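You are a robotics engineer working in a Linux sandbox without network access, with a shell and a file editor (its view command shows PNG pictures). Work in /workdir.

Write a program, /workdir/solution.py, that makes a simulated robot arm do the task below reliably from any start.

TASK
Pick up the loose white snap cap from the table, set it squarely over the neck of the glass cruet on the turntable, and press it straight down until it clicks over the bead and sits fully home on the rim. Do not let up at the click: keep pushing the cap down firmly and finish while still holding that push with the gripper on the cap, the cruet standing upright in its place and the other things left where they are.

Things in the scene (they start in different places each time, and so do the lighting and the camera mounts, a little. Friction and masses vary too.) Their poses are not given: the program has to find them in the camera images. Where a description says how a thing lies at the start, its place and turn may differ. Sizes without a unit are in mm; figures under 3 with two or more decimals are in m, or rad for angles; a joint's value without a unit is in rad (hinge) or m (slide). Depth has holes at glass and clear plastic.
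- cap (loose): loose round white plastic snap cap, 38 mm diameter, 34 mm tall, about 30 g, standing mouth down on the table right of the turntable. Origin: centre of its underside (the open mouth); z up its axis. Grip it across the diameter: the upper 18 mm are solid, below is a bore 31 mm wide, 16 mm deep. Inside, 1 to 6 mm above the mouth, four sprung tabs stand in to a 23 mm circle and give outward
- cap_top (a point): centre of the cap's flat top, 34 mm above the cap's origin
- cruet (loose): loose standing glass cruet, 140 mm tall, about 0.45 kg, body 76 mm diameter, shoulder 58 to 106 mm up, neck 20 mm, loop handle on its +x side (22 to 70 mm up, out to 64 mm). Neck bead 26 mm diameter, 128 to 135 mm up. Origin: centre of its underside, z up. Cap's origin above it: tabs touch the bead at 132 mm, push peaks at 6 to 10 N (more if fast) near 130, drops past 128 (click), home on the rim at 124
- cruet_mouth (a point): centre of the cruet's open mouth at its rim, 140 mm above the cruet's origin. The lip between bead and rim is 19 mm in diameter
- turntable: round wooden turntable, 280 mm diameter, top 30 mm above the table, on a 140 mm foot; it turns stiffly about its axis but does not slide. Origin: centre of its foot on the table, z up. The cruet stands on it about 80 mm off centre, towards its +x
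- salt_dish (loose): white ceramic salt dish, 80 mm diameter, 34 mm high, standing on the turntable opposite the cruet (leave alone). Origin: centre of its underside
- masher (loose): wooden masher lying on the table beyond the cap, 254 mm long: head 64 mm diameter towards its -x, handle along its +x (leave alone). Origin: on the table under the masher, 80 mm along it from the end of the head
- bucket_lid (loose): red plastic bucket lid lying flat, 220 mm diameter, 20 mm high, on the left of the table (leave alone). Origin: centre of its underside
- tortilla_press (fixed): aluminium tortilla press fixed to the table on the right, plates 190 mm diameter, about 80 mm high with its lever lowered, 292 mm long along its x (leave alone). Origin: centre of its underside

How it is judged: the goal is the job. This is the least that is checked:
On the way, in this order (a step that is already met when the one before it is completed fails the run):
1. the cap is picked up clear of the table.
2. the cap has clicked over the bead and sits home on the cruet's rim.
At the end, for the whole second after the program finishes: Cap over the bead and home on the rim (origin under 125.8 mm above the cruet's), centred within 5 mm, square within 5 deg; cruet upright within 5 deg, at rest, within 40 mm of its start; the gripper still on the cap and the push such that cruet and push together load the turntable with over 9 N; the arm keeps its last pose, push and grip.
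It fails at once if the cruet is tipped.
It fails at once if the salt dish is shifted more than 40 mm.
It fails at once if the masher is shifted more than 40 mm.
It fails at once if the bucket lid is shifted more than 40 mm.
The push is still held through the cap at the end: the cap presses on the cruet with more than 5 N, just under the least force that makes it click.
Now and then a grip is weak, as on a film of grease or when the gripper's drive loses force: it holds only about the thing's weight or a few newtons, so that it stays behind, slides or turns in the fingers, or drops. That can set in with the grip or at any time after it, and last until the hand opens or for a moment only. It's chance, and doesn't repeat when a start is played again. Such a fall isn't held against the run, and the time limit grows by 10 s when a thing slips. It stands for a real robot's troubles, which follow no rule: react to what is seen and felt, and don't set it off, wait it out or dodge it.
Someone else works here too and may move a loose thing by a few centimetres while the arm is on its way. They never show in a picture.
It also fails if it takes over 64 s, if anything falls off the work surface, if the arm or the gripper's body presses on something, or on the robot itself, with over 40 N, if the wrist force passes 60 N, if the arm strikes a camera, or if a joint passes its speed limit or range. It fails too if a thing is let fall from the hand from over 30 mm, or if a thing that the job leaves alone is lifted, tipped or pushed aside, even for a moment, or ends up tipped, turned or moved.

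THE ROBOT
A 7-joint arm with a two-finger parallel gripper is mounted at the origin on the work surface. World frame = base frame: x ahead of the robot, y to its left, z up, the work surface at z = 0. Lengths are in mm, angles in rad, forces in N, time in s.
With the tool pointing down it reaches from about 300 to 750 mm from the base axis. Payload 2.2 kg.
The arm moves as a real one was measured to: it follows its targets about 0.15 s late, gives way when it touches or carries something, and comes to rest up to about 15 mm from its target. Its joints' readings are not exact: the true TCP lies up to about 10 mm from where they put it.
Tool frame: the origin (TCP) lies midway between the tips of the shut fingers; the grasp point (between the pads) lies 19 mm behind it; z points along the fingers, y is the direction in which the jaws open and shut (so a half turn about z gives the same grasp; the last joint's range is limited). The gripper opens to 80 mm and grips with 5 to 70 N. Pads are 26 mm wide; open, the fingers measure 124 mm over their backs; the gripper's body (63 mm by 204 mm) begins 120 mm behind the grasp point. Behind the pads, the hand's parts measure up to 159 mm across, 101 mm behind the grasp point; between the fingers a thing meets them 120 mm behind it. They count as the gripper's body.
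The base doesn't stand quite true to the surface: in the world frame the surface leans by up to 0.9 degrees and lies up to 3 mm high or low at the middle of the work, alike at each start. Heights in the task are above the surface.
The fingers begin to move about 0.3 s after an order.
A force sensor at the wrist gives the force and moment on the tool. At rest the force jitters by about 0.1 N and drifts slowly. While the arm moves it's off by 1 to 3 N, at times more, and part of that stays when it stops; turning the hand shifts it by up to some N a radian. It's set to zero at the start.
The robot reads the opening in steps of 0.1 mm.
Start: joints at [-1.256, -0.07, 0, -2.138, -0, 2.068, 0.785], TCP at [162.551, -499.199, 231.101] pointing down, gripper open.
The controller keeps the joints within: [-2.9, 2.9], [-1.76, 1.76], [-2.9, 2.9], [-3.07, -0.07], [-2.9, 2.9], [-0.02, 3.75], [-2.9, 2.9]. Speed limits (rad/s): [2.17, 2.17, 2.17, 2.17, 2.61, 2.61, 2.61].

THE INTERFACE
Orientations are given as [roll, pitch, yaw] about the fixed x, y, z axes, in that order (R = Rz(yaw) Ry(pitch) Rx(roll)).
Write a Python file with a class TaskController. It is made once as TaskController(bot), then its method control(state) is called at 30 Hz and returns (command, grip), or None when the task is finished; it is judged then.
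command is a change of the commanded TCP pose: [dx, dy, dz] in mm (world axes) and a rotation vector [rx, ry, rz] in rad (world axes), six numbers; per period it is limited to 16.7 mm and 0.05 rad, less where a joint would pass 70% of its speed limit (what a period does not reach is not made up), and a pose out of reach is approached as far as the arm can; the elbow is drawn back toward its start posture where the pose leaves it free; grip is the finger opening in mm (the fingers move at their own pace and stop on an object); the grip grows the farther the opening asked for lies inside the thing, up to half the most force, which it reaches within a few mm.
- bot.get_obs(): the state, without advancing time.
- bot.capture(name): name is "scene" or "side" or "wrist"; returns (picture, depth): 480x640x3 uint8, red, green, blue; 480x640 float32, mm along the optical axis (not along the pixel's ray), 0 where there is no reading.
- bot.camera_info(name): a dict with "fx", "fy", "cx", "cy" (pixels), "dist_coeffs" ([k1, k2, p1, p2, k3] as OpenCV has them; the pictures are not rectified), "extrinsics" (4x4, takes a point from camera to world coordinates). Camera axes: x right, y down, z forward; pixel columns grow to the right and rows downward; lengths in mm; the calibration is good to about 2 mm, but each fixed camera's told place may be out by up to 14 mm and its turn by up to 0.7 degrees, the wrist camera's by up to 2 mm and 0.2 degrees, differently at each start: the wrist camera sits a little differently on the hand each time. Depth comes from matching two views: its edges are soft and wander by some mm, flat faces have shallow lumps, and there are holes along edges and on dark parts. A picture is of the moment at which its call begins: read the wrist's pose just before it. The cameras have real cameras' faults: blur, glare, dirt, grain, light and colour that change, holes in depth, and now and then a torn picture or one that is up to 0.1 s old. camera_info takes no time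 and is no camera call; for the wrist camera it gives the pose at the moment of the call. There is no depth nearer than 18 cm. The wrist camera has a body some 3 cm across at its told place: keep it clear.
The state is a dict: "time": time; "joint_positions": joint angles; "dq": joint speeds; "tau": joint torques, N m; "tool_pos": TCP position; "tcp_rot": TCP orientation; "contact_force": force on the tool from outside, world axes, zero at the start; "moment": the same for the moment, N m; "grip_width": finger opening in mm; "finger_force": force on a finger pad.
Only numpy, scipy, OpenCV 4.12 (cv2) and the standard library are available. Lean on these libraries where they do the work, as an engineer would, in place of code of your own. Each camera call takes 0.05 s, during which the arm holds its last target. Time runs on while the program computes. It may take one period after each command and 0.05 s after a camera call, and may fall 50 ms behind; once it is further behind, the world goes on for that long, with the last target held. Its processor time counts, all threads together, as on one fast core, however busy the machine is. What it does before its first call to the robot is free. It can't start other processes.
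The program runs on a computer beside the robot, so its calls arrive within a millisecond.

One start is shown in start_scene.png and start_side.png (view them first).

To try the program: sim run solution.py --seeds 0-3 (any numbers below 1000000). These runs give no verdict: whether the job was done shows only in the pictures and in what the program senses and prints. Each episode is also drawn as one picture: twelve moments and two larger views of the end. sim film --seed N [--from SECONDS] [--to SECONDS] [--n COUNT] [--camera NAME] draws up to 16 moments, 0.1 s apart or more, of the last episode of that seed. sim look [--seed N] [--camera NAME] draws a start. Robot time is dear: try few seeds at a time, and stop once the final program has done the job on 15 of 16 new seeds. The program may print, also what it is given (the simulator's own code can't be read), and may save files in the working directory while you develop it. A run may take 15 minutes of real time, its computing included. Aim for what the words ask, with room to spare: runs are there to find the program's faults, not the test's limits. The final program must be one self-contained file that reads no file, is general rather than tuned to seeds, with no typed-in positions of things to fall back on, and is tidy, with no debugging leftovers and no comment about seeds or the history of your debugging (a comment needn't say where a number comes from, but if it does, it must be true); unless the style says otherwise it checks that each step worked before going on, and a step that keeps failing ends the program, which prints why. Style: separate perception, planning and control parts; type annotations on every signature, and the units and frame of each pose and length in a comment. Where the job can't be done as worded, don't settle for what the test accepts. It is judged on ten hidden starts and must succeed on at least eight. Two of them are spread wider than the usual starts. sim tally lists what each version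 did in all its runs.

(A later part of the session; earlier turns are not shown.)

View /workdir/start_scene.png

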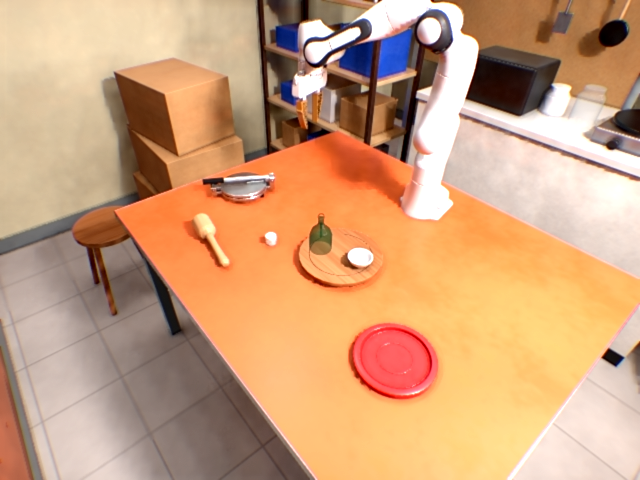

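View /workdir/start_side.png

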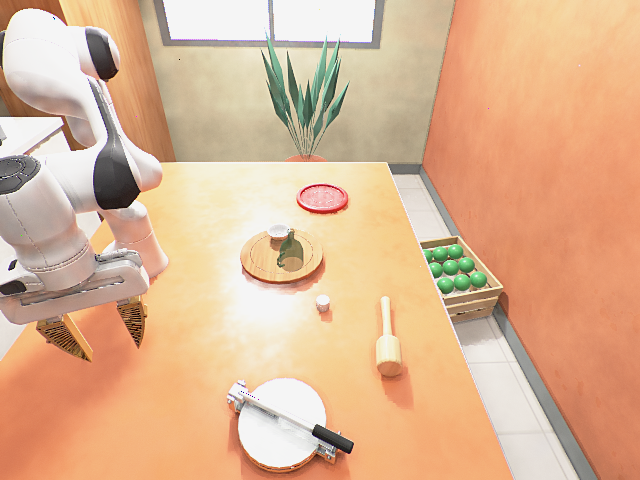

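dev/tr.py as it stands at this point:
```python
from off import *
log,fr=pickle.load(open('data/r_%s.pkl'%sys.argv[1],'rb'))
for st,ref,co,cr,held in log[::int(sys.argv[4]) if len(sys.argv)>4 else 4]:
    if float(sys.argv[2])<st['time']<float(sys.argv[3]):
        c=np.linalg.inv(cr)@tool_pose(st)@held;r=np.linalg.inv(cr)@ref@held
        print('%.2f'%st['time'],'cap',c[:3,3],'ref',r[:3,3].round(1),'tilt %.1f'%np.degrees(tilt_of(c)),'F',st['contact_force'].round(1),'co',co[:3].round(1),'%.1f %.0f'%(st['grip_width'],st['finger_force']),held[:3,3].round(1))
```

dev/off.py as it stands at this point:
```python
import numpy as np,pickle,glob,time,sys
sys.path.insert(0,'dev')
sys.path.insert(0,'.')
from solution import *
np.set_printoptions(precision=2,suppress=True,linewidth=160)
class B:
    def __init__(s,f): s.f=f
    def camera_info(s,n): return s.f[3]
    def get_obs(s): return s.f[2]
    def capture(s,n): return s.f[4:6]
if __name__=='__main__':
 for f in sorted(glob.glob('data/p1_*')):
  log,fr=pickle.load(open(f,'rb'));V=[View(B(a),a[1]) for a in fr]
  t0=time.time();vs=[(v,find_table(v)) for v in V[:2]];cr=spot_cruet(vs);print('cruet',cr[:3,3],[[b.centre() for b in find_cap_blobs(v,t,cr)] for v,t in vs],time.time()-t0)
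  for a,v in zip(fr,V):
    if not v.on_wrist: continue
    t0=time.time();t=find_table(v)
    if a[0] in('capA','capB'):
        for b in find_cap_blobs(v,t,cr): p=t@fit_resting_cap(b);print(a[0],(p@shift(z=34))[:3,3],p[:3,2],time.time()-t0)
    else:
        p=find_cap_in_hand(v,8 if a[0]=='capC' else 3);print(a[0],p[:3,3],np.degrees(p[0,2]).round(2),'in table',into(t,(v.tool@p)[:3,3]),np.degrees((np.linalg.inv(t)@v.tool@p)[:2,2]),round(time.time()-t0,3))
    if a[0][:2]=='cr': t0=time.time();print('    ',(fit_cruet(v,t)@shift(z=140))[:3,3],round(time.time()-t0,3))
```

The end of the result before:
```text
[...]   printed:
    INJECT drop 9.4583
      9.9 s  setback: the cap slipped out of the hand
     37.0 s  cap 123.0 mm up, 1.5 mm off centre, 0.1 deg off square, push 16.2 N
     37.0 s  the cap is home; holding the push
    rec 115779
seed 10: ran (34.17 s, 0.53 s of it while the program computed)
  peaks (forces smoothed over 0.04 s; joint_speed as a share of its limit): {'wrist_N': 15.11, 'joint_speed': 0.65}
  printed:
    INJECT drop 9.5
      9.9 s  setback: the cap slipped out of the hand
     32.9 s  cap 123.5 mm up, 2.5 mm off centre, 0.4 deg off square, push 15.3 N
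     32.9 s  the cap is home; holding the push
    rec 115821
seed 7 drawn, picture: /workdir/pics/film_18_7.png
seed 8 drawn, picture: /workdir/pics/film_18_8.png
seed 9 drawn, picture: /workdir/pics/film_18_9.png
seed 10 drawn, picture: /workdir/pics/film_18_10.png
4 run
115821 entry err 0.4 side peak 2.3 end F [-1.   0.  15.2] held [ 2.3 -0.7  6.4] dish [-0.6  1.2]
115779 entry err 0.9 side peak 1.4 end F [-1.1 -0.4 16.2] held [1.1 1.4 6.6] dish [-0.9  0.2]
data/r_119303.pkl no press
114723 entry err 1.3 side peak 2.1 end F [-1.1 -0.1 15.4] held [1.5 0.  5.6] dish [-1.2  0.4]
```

```bash
cd /workdir; sim film --seed 8 --from 8 --to 63 --n 16 --camera wrist; sim film --seed 7 --from 9 --to 45 --n 16 --camera side; python3 - <<'E'
import pickle,numpy as np
np.set_printoptions(precision=2,suppress=True,linewidth=150)
for id in ('119303','114723'):
  log,_=pickle.load(open('/workdir/data/r_%s.pkl'%id,'rb'))
  dq=np.array([l[0]['dq'] for l in log]);k=abs(dq).max(1).argmax();print('peak',log[k][0]['time'],dq[k],log[k][0]['joint_positions'])
  for st,ref,co,_,_ in log[::30]:
    if 8<st['time']<56: print('%.1f'%st['time'],st['tool_pos'].round(),st['tcp_rot'],st['joint_positions'],round(st['grip_width']))
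E
python3 dev/tr.py 114723 53 63 6
```

```text
picture: /workdir/pics/part_0_8.png
picture: /workdir/pics/part_1_7.png
peak 47.0333 [-0.92  0.29  1.07 -0.06 -1.64 -0.    1.89] [ 0.29 -0.29 -1.07 -2.69  1.13  2.9  -1.13]
8.7 [ 395. -326.  182.] [ 3.08 -0.02 -0.01] [-0.71 -0.1   0.04 -2.32 -0.04  2.28  0.15] 38
9.7 [ 390. -321.  214.] [ 3.09 -0.01 -0.01] [-0.71 -0.15  0.03 -2.28 -0.04  2.18  0.15] 72
11.5 [ 391. -308.  222.] [ 3.11 -0.01 -0.01] [-0.68 -0.17  0.03 -2.28 -0.02  2.14  0.15] 72
12.5 [474.  -4. 286.] [ 3.12 -0.03  0.03] [-0.37 -0.31  0.34 -2.24  0.09  1.98  0.68] 72
13.5 [513. 159. 319.] [-3.13 -0.01  0.01] [-0.13 -0.1   0.41 -1.94  0.05  1.85  1.05] 72
14.6 [512. 160. 319.] [-3.14  0.01 -0.  ] [ 0.   -0.08  0.29 -1.92  0.03  1.83  1.07] 72
16.0 [498.  64. 302.] [ 3.13  0.05 -0.04] [ 0.03 -0.14  0.1  -2.02  0.    1.83  0.95] 72
17.0 [ 423. -287.  237.] [ 3.13  0.02 -0.04] [-0.29 -0.11 -0.28 -2.16 -0.06  2.04  0.28] 72
18.0 [ 420. -349.  188.] [ 3.14  0.03 -0.02] [-0.43  0.05 -0.26 -2.11 -0.01  2.13  0.12] 72
19.1 [ 424. -349.  128.] [-3.14 -0.    0.  ] [-0.52  0.13 -0.17 -2.18  0.03  2.3   0.07] 72
20.1 [ 426. -350.  128.] [-3.14 -0.01 -0.32] [-0.55  0.13 -0.15 -2.18  0.03  2.31  0.39] 72
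21.1 [ 431. -352.  129.] [-3.12 -0.01 -1.27] [-0.55  0.13 -0.14 -2.18  0.03  2.33  1.34] 72
22.1 [ 433. -356.   57.] [ 3.13 -0.01 -1.41] [-0.57  0.28 -0.11 -2.18  0.03  2.45  1.48] 72
23.1 [ 437. -358.   50.] [-3.13 -0.01 -1.41] [-0.6   0.29 -0.08 -2.18  0.03  2.49  1.49] 72
24.1 [ 436. -358.   15.] [-3.14 -0.02 -1.41] [-0.62  0.36 -0.07 -2.19  0.03  2.57  1.5 ] 72
25.1 [ 435. -358.   15.] [-3.14 -0.02 -1.41] [-0.63  0.36 -0.05 -2.19  0.02  2.57  1.5 ] 35
26.1 [ 443. -361.  224.] [-3.11 -0.04 -1.41] [-0.64  0.03 -0.05 -2.05  0.    2.14  1.51] 35
27.1 [ 431. -354.  222.] [ 3.14 -0.02 -1.12] [-0.65  0.02 -0.04 -2.06 -0.01  2.09  1.23] 35
28.1 [ 393. -322.  224.] [ 3.14  0.   -0.17] [-0.65 -0.11 -0.03 -2.21 -0.01  2.09  0.28] 35
29.1 [ 378. -309.  153.] [3.14 0.01 0.  ] [-0.65 -0.08 -0.03 -2.37 -0.01  2.28  0.11] 35
30.1 [ 383. -314.   34.] [3.12 0.   0.01] [-0.65  0.17 -0.03 -2.43 -0.02  2.6   0.11] 35
31.1 [ 386. -316.   13.] [ 3.12 -0.    0.01] [-0.65  0.22 -0.03 -2.42 -0.02  2.66  0.11] 47
32.1 [ 398. -325.   42.] [ 3.1  -0.03  0.01] [-0.65  0.17 -0.03 -2.4  -0.02  2.63  0.11] 72
33.1 [ 360. -318.  125.] [ 3.12 -0.01 -0.01] [-0.69 -0.07 -0.03 -2.44 -0.02  2.39  0.09] 72
34.3 [ 376. -306.  129.] [-3.12  0.42  0.01] [-0.59  0.25  0.03 -1.99 -0.22  1.86  0.32] 72
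35.3 [ 379. -317.   76.] [-3.14  0.77 -0.04] [-0.48  0.67 -0.03 -1.57 -0.3   1.53  0.42] 72
36.3 [ 378. -321.   53.] [ 3.11  0.78 -0.08] [-0.45  0.71 -0.07 -1.56 -0.29  1.56  0.44] 72
37.3 [ 379. -320.   16.] [ 3.12  0.78 -0.07] [-0.43  0.78 -0.09 -1.56 -0.27  1.62  0.44] 72
38.3 [ 379. -320.   16.] [ 3.12  0.78 -0.08] [-0.42  0.78 -0.1  -1.56 -0.26  1.62  0.44] 43
39.3 [ 384. -320.  137.] [ 3.09  0.76 -0.12] [-0.4   0.6  -0.12 -1.53 -0.26  1.43  0.41] 35
40.3 [ 378. -319.  227.] [ 3.12  0.74 -0.09] [-0.39  0.48 -0.14 -1.47 -0.27  1.28  0.34] 35
41.3 [ 377. -323.  225.] [-3.13 -0.12 -0.03] [-0.52 -0.22 -0.22 -2.33  0.05  2.2   0.04] 35
42.3 [ 386. -316.  225.] [ 3.14 -0.75  0.01] [-0.27 -0.5  -0.6  -2.74  0.75  2.72 -0.74] 35
43.3 [ 382. -296.   76.] [-3.1  -0.82 -0.03] [ 0.65 -0.31 -1.53 -2.69  1.67  2.79 -1.75] 35
44.3 [ 389. -312.   40.] [ 3.12 -0.8   0.02] [ 1.03 -0.41 -1.92 -2.59  1.82  2.86 -2.  ] 35
45.3 [ 391. -313.   32.] [ 3.12 -0.81  0.02] [ 1.05 -0.46 -1.95 -2.57  1.85  2.89 -2.06] 57
46.3 [ 408. -326.   91.] [ 3.1  -0.84  0.03] [ 0.78 -0.42 -1.63 -2.59  1.67  2.91 -1.82] 72
47.3 [ 391. -318.  128.] [ 3.1  -0.53  0.03] [ 0.05 -0.24 -0.82 -2.7   0.73  2.87 -0.7 ] 72
48.3 [ 369. -313.  129.] [ 3.14 -0.16  0.01] [-0.36 -0.14 -0.39 -2.54  0.09  2.53 -0.05] 72
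49.4 [ 408. -321.   53.] [ 3.13 -0.1  -0.01] [-0.43  0.15 -0.24 -2.42  0.19  2.64 -0.04] 72
50.5 [ 415. -322.   55.] [ 3.09 -0.12  0.03] [-0.49  0.14 -0.17 -2.44  0.13  2.7  -0.02] 72
51.5 [ 409. -320.   10.] [ 3.13 -0.1  -0.01] [-0.58  0.25 -0.09 -2.42  0.18  2.75 -0.03] 72
52.5 [ 412. -321.    8.] [ 3.13 -0.1  -0.  ] [-0.62  0.26 -0.04 -2.41  0.19  2.75 -0.05] 72
53.5 [ 412. -319.    7.] [ 3.14 -0.11 -0.  ] [-0.65  0.26 -0.02 -2.41  0.18  2.75 -0.05] 35
54.6 [ 420. -324.  197.] [ 3.1  -0.15  0.04] [-0.67 -0.12 -0.02 -2.33  0.1   2.35  0.  ] 35
55.6 [ 434. -252.  221.] [ 3.13 -0.12  0.02] [-0.62 -0.22  0.06 -2.36  0.09  2.24  0.16] 35
peak 27.425 [-0.28 -0.67  0.12 -1.9   0.38  1.01  0.  ] [-0.37  0.41 -0.21 -1.69 -0.04  1.99  0.19]
8.6 [ 520. -327.    8.] [3.12 0.   0.5 ] [-0.61  0.49  0.05 -1.99 -0.05  2.5  -0.24] 35
9.7 [ 525. -332.  189.] [ 3.08 -0.01  0.5 ] [-0.6   0.2   0.04 -1.92 -0.03  2.18 -0.25] 41
10.7 [ 520. -329.  214.] [ 3.1  -0.01  0.5 ] [-0.59  0.18  0.04 -1.88 -0.03  2.1  -0.25] 72
11.9 [ 578. -368.  224.] [ 3.13 -0.02  0.08] [-0.56  0.41 -0.01 -1.51  0.01  1.94  0.14] 72
12.9 [ 583. -370.  127.] [-3.13  0.02 -0.  ] [-0.55  0.55 -0.01 -1.53  0.01  2.06  0.22] 72
14.0 [ 605. -381.  120.] [-3.14 -0.36 -0.03] [-0.69  0.41  0.09 -1.9   0.32  2.59 -0.05] 72
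15.0 [ 616. -379.   99.] [ 3.13 -0.76 -0.  ] [-1.14  0.5   0.6  -2.04  1.22  2.95 -1.06] 72
16.0 [ 621. -389.   50.] [ 3.11 -0.79  0.01] [-1.18  0.66  0.65 -1.95  1.44  3.02 -1.38] 72
17.0 [ 617. -389.   16.] [ 3.12 -0.78  0.02] [-1.12  0.71  0.57 -1.9   1.53  2.99 -1.49] 72
18.0 [ 620. -397.   14.] [ 3.1  -0.79  0.02] [-1.03  0.7   0.46 -1.88  1.62  2.94 -1.54] 56
19.0 [ 638. -392.   84.] [ 3.08 -0.82  0.05] [-0.93  0.54  0.37 -1.93  1.51  2.87 -1.33] 32
20.0 [ 618. -384.  221.] [ 3.1  -0.77  0.04] [-0.85  0.22  0.24 -2.06  1.06  2.72 -0.77] 32
21.0 [ 567. -338.  227.] [ 3.1  -0.03  0.16] [-0.57  0.3   0.05 -1.68 -0.03  2.03  0.11] 32
22.0 [ 515. -326.  221.] [3.14 0.74 0.24] [-0.29  0.97 -0.14 -0.68 -0.35  1.06  0.06] 32
23.0 [ 510. -327.   79.] [-3.13  0.81  0.28] [-0.19  1.1  -0.29 -0.87 -0.22  1.3   0.1 ] 32
24.0 [ 512. -329.   19.] [3.12 0.79 0.24] [-0.22  1.18 -0.26 -0.86 -0.22  1.38  0.16] 32
25.0 [ 517. -329.   10.] [3.12 0.78 0.23] [-0.23  1.2  -0.25 -0.83 -0.22  1.38  0.17] 38
26.0 [ 523. -331.   27.] [3.11 0.76 0.22] [-0.24  1.18 -0.24 -0.82 -0.22  1.37  0.18] 72
27.0 [ 532. -356.  116.] [3.06 0.56 0.15] [-0.27  0.85 -0.24 -1.13 -0.2   1.54  0.18] 72
28.0 [ 493. -328.  128.] [ 3.14  0.01 -0.02] [-0.43  0.25 -0.16 -2.    0.04  2.24  0.19] 72
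29.1 [ 503. -330.  123.] [-3.1  -0.22  0.08] [-0.56  0.19 -0.08 -2.15  0.3   2.45 -0.16] 72
30.1 [ 517. -328.  127.] [ 3.13 -0.73  0.33] [-0.79  0.18  0.03 -2.27  1.19  2.47 -1.27] 72
31.1 [ 518. -327.   52.] [-3.13 -0.77  0.33] [-0.86  0.37  0.09 -2.22  1.35  2.47 -1.5 ] 72
32.1 [ 515. -327.   17.] [-3.13 -0.76  0.33] [-0.89  0.45  0.12 -2.2   1.4   2.51 -1.57] 72
33.1 [ 519. -329.   16.] [ 3.12 -0.79  0.36] [-0.92  0.46  0.15 -2.19  1.45  2.51 -1.64] 72
34.1 [ 523. -336.   31.] [ 3.09 -0.79  0.38] [-0.93  0.43  0.16 -2.19  1.43  2.51 -1.63] 32
35.1 [ 515. -334.  222.] [ 3.07 -0.78  0.38] [-0.93  0.    0.13 -2.27  1.09  2.36 -1.15] 32
36.1 [ 520. -318.  231.] [ 3.12 -0.23  0.34] [-0.77  0.06  0.15 -2.03  0.21  2.23 -0.28] 32
37.1 [ 514. -326.  218.] [3.12 0.67 0.26] [-0.36  0.78  0.01 -0.99 -0.42  1.23  0.14] 32
38.1 [ 516. -331.  138.] [3.13 0.8  0.27] [-0.26  1.07 -0.17 -0.75 -0.35  1.17  0.09] 32
39.1 [ 510. -327.   34.] [3.14 0.8  0.26] [-0.26  1.15 -0.18 -0.86 -0.3   1.34  0.17] 32
40.1 [ 516. -330.   11.] [3.12 0.78 0.23] [-0.26  1.2  -0.19 -0.82 -0.28  1.37  0.19] 32
41.1 [ 516. -331.   11.] [3.12 0.78 0.23] [-0.26  1.2  -0.19 -0.82 -0.27  1.37  0.19] 72
42.1 [ 520. -336.   98.] [3.08 0.72 0.18] [-0.25  1.   -0.21 -0.94 -0.27  1.36  0.18] 72
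43.1 [ 492. -331.  128.] [-3.13  0.03 -0.03] [-0.44  0.27 -0.16 -1.97  0.05  2.2   0.2 ] 72
44.2 [ 495. -327.  104.] [-3.13 -0.   -0.14] [-0.47  0.28 -0.12 -2.03  0.06  2.31  0.3 ] 72
45.2 [ 512. -329.   57.] [-3.13 -0.   -0.51] [-0.47  0.39 -0.11 -2.    0.08  2.39  0.67] 72
46.3 [ 511. -331.   28.] [ 3.13  0.01 -0.5 ] [-0.48  0.45 -0.1  -1.99  0.04  2.44  0.69] 72
47.3 [ 512. -329.    8.] [ 3.13 -0.01 -0.5 ] [-0.5   0.48 -0.07 -2.01  0.04  2.51  0.69] 72
48.4 [ 512. -329.    8.] [ 3.13 -0.01 -0.5 ] [-0.52  0.48 -0.05 -2.01  0.03  2.51  0.7 ] 38
49.4 [ 512. -329.    8.] [ 3.13 -0.01 -0.5 ] [-0.53  0.48 -0.04 -2.01  0.02  2.51  0.7 ] 56
50.4 [ 513. -330.    9.] [ 3.13 -0.02 -0.5 ] [-0.53  0.48 -0.04 -2.01  0.02  2.51  0.71] 34
51.4 [ 518. -332.  223.] [ 3.14 -0.05 -0.5 ] [-0.53  0.17 -0.04 -1.87  0.01  2.09  0.71] 34
52.4 [ 581. -147.  223.] [ 3.14 -0.01 -0.32] [-0.37  0.15  0.13 -1.89 -0.03  2.05  0.88] 34
53.4 [664. 143. 223.] [ 3.12 -0.02 -0.01] [ 0.02  0.41  0.24 -1.53 -0.13  1.93  1.08] 34
54.5 [670. 146. 224.] [ 3.13  0.   -0.01] [ 0.07  0.45  0.18 -1.46 -0.09  1.89  1.06] 34
55.5 [707. 131. 214.] [ 3.14 -0.01 -0.  ] [ 0.1   0.56  0.11 -1.3  -0.07  1.87  1.  ] 34
53.20 cap [-39.03 -30.27 184.8 ] ref [-27.8 -10.  185.7] tilt 2.3 F [-0.3  1.2 -1.1] co [10.1 -2.9  3.4] 33.5 35 [ 1.2 -0.   6.1]
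53.40 cap [-29.1   -3.84 184.  ] ref [-24.3   0.7 185.6] tilt 2.1 F [ 0.2  1.6 -0.2] co [10.5 -3.5  3.7] 33.5 35 [ 1.2 -0.   6.1]
53.60 cap [-23.35   2.01 184.13] ref [-24.    1.5 185.6] tilt 2.0 F [-0.4  0.3 -0.3] co [10.9 -5.   4.8] 33.5 35 [ 1.2 -0.   6.1]
53.80 cap [-21.15  -4.37 185.29] ref [-24.    1.5 185.6] tilt 2.2 F [-0.4 -0.5 -0.2] co [ 9.7 -3.7  5.4] 33.5 35 [ 1.2 -0.   6.1]
54.00 cap [-21.73  -3.76 185.21] ref [-24.    1.5 185.6] tilt 1.9 F [-0.2  0.2 -0.3] co [ 8.7 -1.7  5.6] 33.5 35 [ 1.2 -0.   6.1]
54.30 cap [-40.37  16.36 181.51] ref [-41.5  18.4 182.2] tilt 1.0 F [-0.4  0.1 -0.7] co [7.6 0.  6.2] 33.5 35 [ 1.5 -0.   6.1]
54.50 cap [-40.62  17.27 181.38] ref [-38.3  17.  181.2] tilt 0.7 F [-0.6  0.1 -0.5] co [6.7 1.1 6.8] 33.5 35 [ 1.5 -0.   6.1]
54.70 cap [-39.56  15.98 182.12] ref [-31.3  13.9 179.2] tilt 0.6 F [-0.5  0.3 -0.6] co [7.3 1.7 6.7] 33.5 35 [ 1.5 -0.   6.1]
54.90 cap [-33.39  12.3  182.53] ref [-21.8   9.7 176.4] tilt 0.3 F [-1.2 -0.5 -0.6] co [9.  2.2 5.3] 33.5 35 [ 1.5 -0.   6.1]
55.10 cap [-20.72   8.62 176.99] ref [-12.1   5.4 173.5] tilt 0.2 F [-0.6 -0.2 -0.3] co [10.2  2.6  3.9] 33.5 35 [ 1.5 -0.   6.1]
55.30 cap [-10.04   4.89 171.3 ] ref [ -4.6   2.  171.3] tilt 0.2 F [-0.1 -0.4 -0.1] co [9.8 2.6 4.6] 33.5 35 [ 1.5 -0.   6.1]
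55.50 cap [ -3.74   1.87 170.65] ref [ -0.7   0.3 170.2] tilt 0.1 F [-0.5  0.5 -0.5] co [9.6 2.4 5.6] 33.5 35 [ 1.5 -0.   6.1]
55.70 cap [  0.32   0.71 171.01] ref [  0.   0. 170.] tilt 0.1 F [-0.3 -0.1 -0.5] co [9.4 2.  5.1] 33.5 35 [ 1.5 -0.   6.1]
55.90 cap [  1.1    0.72 169.8 ] ref [  0.   0. 170.] tilt 0.2 F [-0.4 -0.1 -0.6] co [9.4 2.  5.1] 33.5 35 [ 1.5 -0.   6.1]
56.20 cap [  1.62   0.72 170.52] ref [  0.4  -0.1 170.6] tilt 0.3 F [-0.5 -0.  -0.4] co [4.  0.8 5.1] 33.5 35 [ 1.3 -0.   6.2]
56.40 cap [ -4.87  -1.06 171.5 ] ref [  0.4  -0.1 169.9] tilt 2.0 F [-0.4  0.  -0.1] co [5.4 1.  4.9] 33.5 35 [ 1.3 -0.   6.2]
56.60 cap [ -1.47  -0.28 169.87] ref [  0.4  -0.1 167.8] tilt 1.9 F [ 0.1  0.  -0.3] co [7.1 1.4 4.3] 33.5 35 [ 1.3 -0.   6.2]
56.80 cap [ -1.92   0.28 168.3 ] ref [  0.3  -0.  164.5] tilt 2.0 F [-0.3 -0.1 -0.1] co [8.6 1.3 4.1] 33.5 35 [ 1.3 -0.   6.2]
57.00 cap [  0.77   0.97 163.42] ref [  0.2  -0.  160.4] tilt 1.4 F [-0.1 -0.3 -0.8] co [9.3 0.6 3.5] 33.5 35 [ 1.3 -0.   6.2]
57.20 cap [  2.92   0.77 155.78] ref [  0.1  -0.  156.5] tilt 0.5 F [-0.3 -0.3 -0.4] co [ 8.  -0.1  5. ] 33.5 35 [ 1.3 -0.   6.2]
57.40 cap [ -0.53  -0.33 155.22] ref [  0.   -0.  153.3] tilt 0.1 F [-0.3 -0.1 -0.5] co [ 7.4 -0.1  6.5] 33.5 35 [ 1.3 -0.   6.2]
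57.60 cap [ -1.53  -0.75 154.81] ref [  0.   -0.  151.5] tilt 0.1 F [-0.6  0.1 -0.5] co [8.6 0.4 5.6] 33.5 35 [ 1.3 -0.   6.2]
57.80 cap [ -1.78  -0.66 153.01] ref [  0.  -0. 151.] tilt 0.1 F [-0.5  0.3 -0.4] co [9.9 1.  4.3] 33.5 35 [ 1.3 -0.   6.2]
58.00 cap [ -2.02  -0.47 152.6 ] ref [  0.  -0. 151.] tilt 0.1 F [-0.3  0.1 -0.5] co [10.4  1.2  3.9] 33.5 35 [ 1.3 -0.   6.2]
58.20 cap [ -1.55  -0.81 152.68] ref [  0.    0.  151.1] tilt 0.3 F [-0.6  0.2 -0.5] co [10.6  1.3  3.9] 33.5 35 [1.5 0.  6. ]
58.50 cap [ -1.68  -0.53 152.42] ref [  0.    0.  150.8] tilt 0.3 F [-0.4  0.2 -0.3] co [12.1  1.7  3.9] 33.5 35 [1.5 0.  6. ]
58.70 cap [ -1.94  -0.37 151.37] ref [ -0.    0.  150.5] tilt 0.2 F [-0.4 -0.2 -0.3] co [13.5  2.1  3.9] 33.5 35 [1.5 0.  6. ]
58.90 cap [ -2.    -0.4  150.49] ref [  0.    0.  150.2] tilt 0.1 F [-0.6  0.1 -0.7] co [15.   2.5  3.9] 33.5 35 [1.5 0.  6. ]
59.10 cap [ -0.15   0.02 150.28] ref [  0.    0.  149.4] tilt 0.2 F [-0.4  0.4 -0.1] co [15.8  2.6  3.9] 33.5 35 [1.5 0.  6. ]
59.30 cap [  0.59   0.23 149.07] ref [  0.    0.  148.2] tilt 0.2 F [-0.9 -0.3 -0.5] co [15.4  2.4  3.9] 33.5 35 [1.5 0.  6. ]
59.50 cap [  0.36   0.11 148.01] ref [  0.   0. 147.] tilt 0.1 F [-0.5 -0.1 -0.3] co [15.   2.3  3.9] 33.5 35 [1.5 0.  6. ]
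59.70 cap [  0.13  -0.03 146.91] ref [  0.    0.  145.8] tilt 0.0 F [-0.4  0.  -0.3] co [14.7  2.3  3.9] 33.5 35 [1.5 0.  6. ]
59.90 cap [ -0.15  -0.01 145.68] ref [  0.    0.  144.6] tilt 0.1 F [-0.4  0.2 -0.1] co [14.8  2.3  3.9] 33.5 35 [1.5 0.  6. ]
60.10 cap [ -0.42  -0.01 144.56] ref [  0.    0.  143.4] tilt 0.1 F [-0.4  0.1 -0.2] co [15.   2.3  3.9] 33.5 35 [1.5 0.  6. ]
60.30 cap [ -0.65  -0.12 143.48] ref [  0.    0.  142.2] tilt 0.2 F [-0.7  0.1 -0.4] co [15.5  2.4  3.9] 33.5 35 [1.5 0.  6. ]
60.50 cap [ -0.89  -0.19 142.38] ref [ -0.    0.  141.2] tilt 0.3 F [-0.4  0.2 -0.5] co [16.2  2.5  3.9] 33.5 35 [1.5 0.  6. ]
60.70 cap [ -0.09   0.09 141.53] ref [  0.    0.  140.1] tilt 0.2 F [-0.6  0.3 -0.4] co [16.6  2.6  3.9] 33.5 35 [1.5 0.  6. ]
60.90 cap [  0.9    0.26 140.78] ref [  0.    0.  139.1] tilt 0.1 F [-0.2  0.2 -0.6] co [16.2  2.4  3.9] 33.5 35 [1.5 0.  6. ]
61.10 cap [  1.28   0.26 140.2 ] ref [  0.    0.  138.8] tilt 0.0 F [-0.5  0.1 -0.4] co [15.3  2.1  3.9] 33.5 35 [1.5 0.  6. ]
61.30 cap [  1.32   0.24 140.09] ref [  0.   -0.  138.5] tilt 0.0 F [-0.4 -0.  -0.3] co [14.3  1.8  3.9] 33.5 35 [1.5 0.  6. ]
61.50 cap [  1.13   0.19 139.12] ref [  0.    0.  138.2] tilt 0.0 F [-0.5  0.2 -0.5] co [13.3  1.6  3.9] 33.5 35 [1.5 0.  6. ]
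61.70 cap [  1.     0.17 138.05] ref [  0.    0.  136.2] tilt 0.0 F [-0.3  0.  -0.5] co [12.5  1.4  3.9] 33.5 35 [1.5 0.  6. ]
61.90 cap [  0.61   0.12 135.77] ref [  0.    0.  134.2] tilt 0.0 F [-0.2  0.2 -0.3] co [11.8  1.3  3.9] 33.5 35 [1.5 0.  6. ]
62.10 cap [  0.3    0.03 133.59] ref [  0.    0.  132.2] tilt 0.0 F [-0.2  0.1 -0.2] co [11.4  1.2  3.9] 33.5 35 [1.5 0.  6. ]
62.30 cap [  0.07  -0.   131.72] ref [  0.    0.  130.2] tilt 0.0 F [-0.2 -0.2 -0.3] co [11.2  1.2  3.9] 33.5 35 [1.5 0.  6. ]
62.50 cap [  0.63   0.12 130.78] ref [  0.    0.  128.2] tilt 0.1 F [-0.3 -0.1  1. ] co [10.9  1.1  3.9] 33.5 35 [1.5 0.  6. ]
62.70 cap [  0.64   0.15 130.5 ] ref [  0.    0.  126.2] tilt 0.2 F [-0.3  0.   2.8] co [10.4  1.   3.9] 33.5 35 [1.5 0.  6. ]
62.90 cap [  0.64   0.11 130.22] ref [  0.    0.  124.2] tilt 0.2 F [-0.4 -0.1  4.1] co [10.4  0.9  3.9] 33.5 35 [1.5 0.  6. ]
```

View /workdir/pics/part_0_8.png

```bash
cd /workdir; cat > dev/t.py <<'E'
from off import *
T=[]
for id in ('119303','114723'):
  log,fr=pickle.load(open('data/r_%s.pkl'%id,'rb'));cr=log[-1][3]
  for a in fr:
    if a[2]['grip_width']<60 or a[2]['time']<9 or a[2]['tool_pos'][2]<90: continue
    v=View(B(a),a[1]);t=find_table(v);bl=find_cap_blobs(v,t,cr)
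    print(id,a[1],a[2]['time'],[b.centre() for b in bl])
    if v.on_wrist and bl:
        p=fit_resting_cap(bl[0]);print('   ',p[:3,2]);u,w=v.project(out_of(t,bl[0].centre())).astype(int);T.append(cv2.resize(v.picture[...,::-1],None,fx=.75,fy=.75))
cv2.imwrite('pics/t.png',np.vstack([np.hstack(T[:3]),np.hstack(T[3:6])]))
E
python3 dev/t.py
```

View /workdir/pics/t.png

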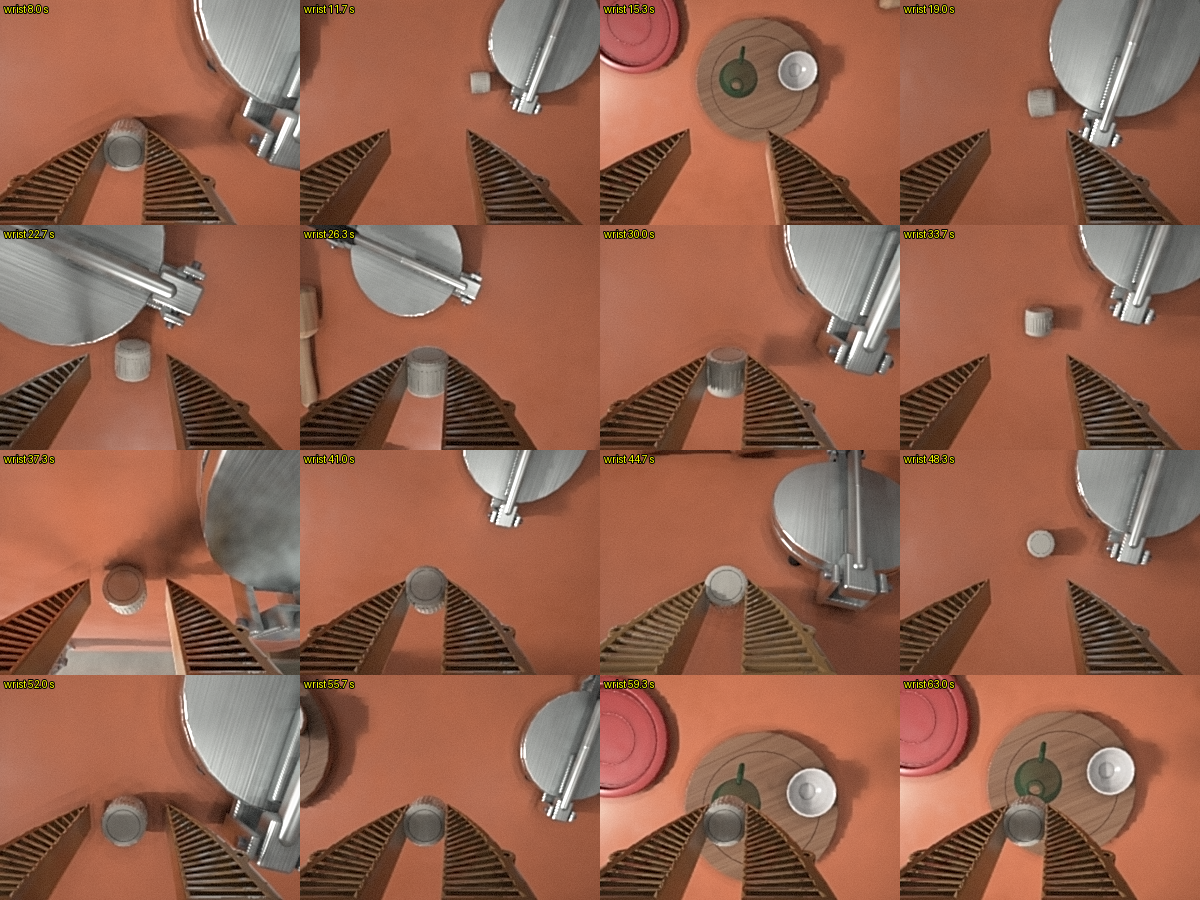

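```text
119303 side 9.7833 []
119303 scene 9.8333 []
119303 side 10.0917 []
119303 scene 10.1417 []
119303 side 10.4083 []
119303 scene 10.4583 []
119303 side 10.725 []
119303 scene 10.775 []
119303 wrist 13.6333 []
119303 wrist 13.8833 []
119303 side 14.6 []
119303 scene 14.65 []
119303 side 14.9083 []
119303 scene 14.9583 [array([ 448.97, -349.5 ,   17.  ])]
119303 wrist 19.0 [array([ 438.08, -358.1 ,   17.  ])]
    [ 0.16 -0.99  0.  ]
119303 wrist 33.25 [array([ 383.18, -319.96,   17.  ])]
    [ 1.   -0.03  0.  ]
119303 wrist 48.4 [array([ 410.55, -322.16,   17.  ])]
    [0. 0. 1.]
114723 side 10.8167 [array([ 607.  , -369.63,   17.  ])]
114723 scene 10.8667 []
114723 wrist 13.0917 [array([ 613.36, -386.95,   17.  ])]
    [-0.  0. -1.]
114723 wrist 28.325 [array([ 515.9 , -332.69,   17.  ])]
    [-0.94 -0.33  0.  ]
114723 wrist 43.6 [array([ 513.56, -333.58,   17.  ])]
    [0. 0. 1.]
```

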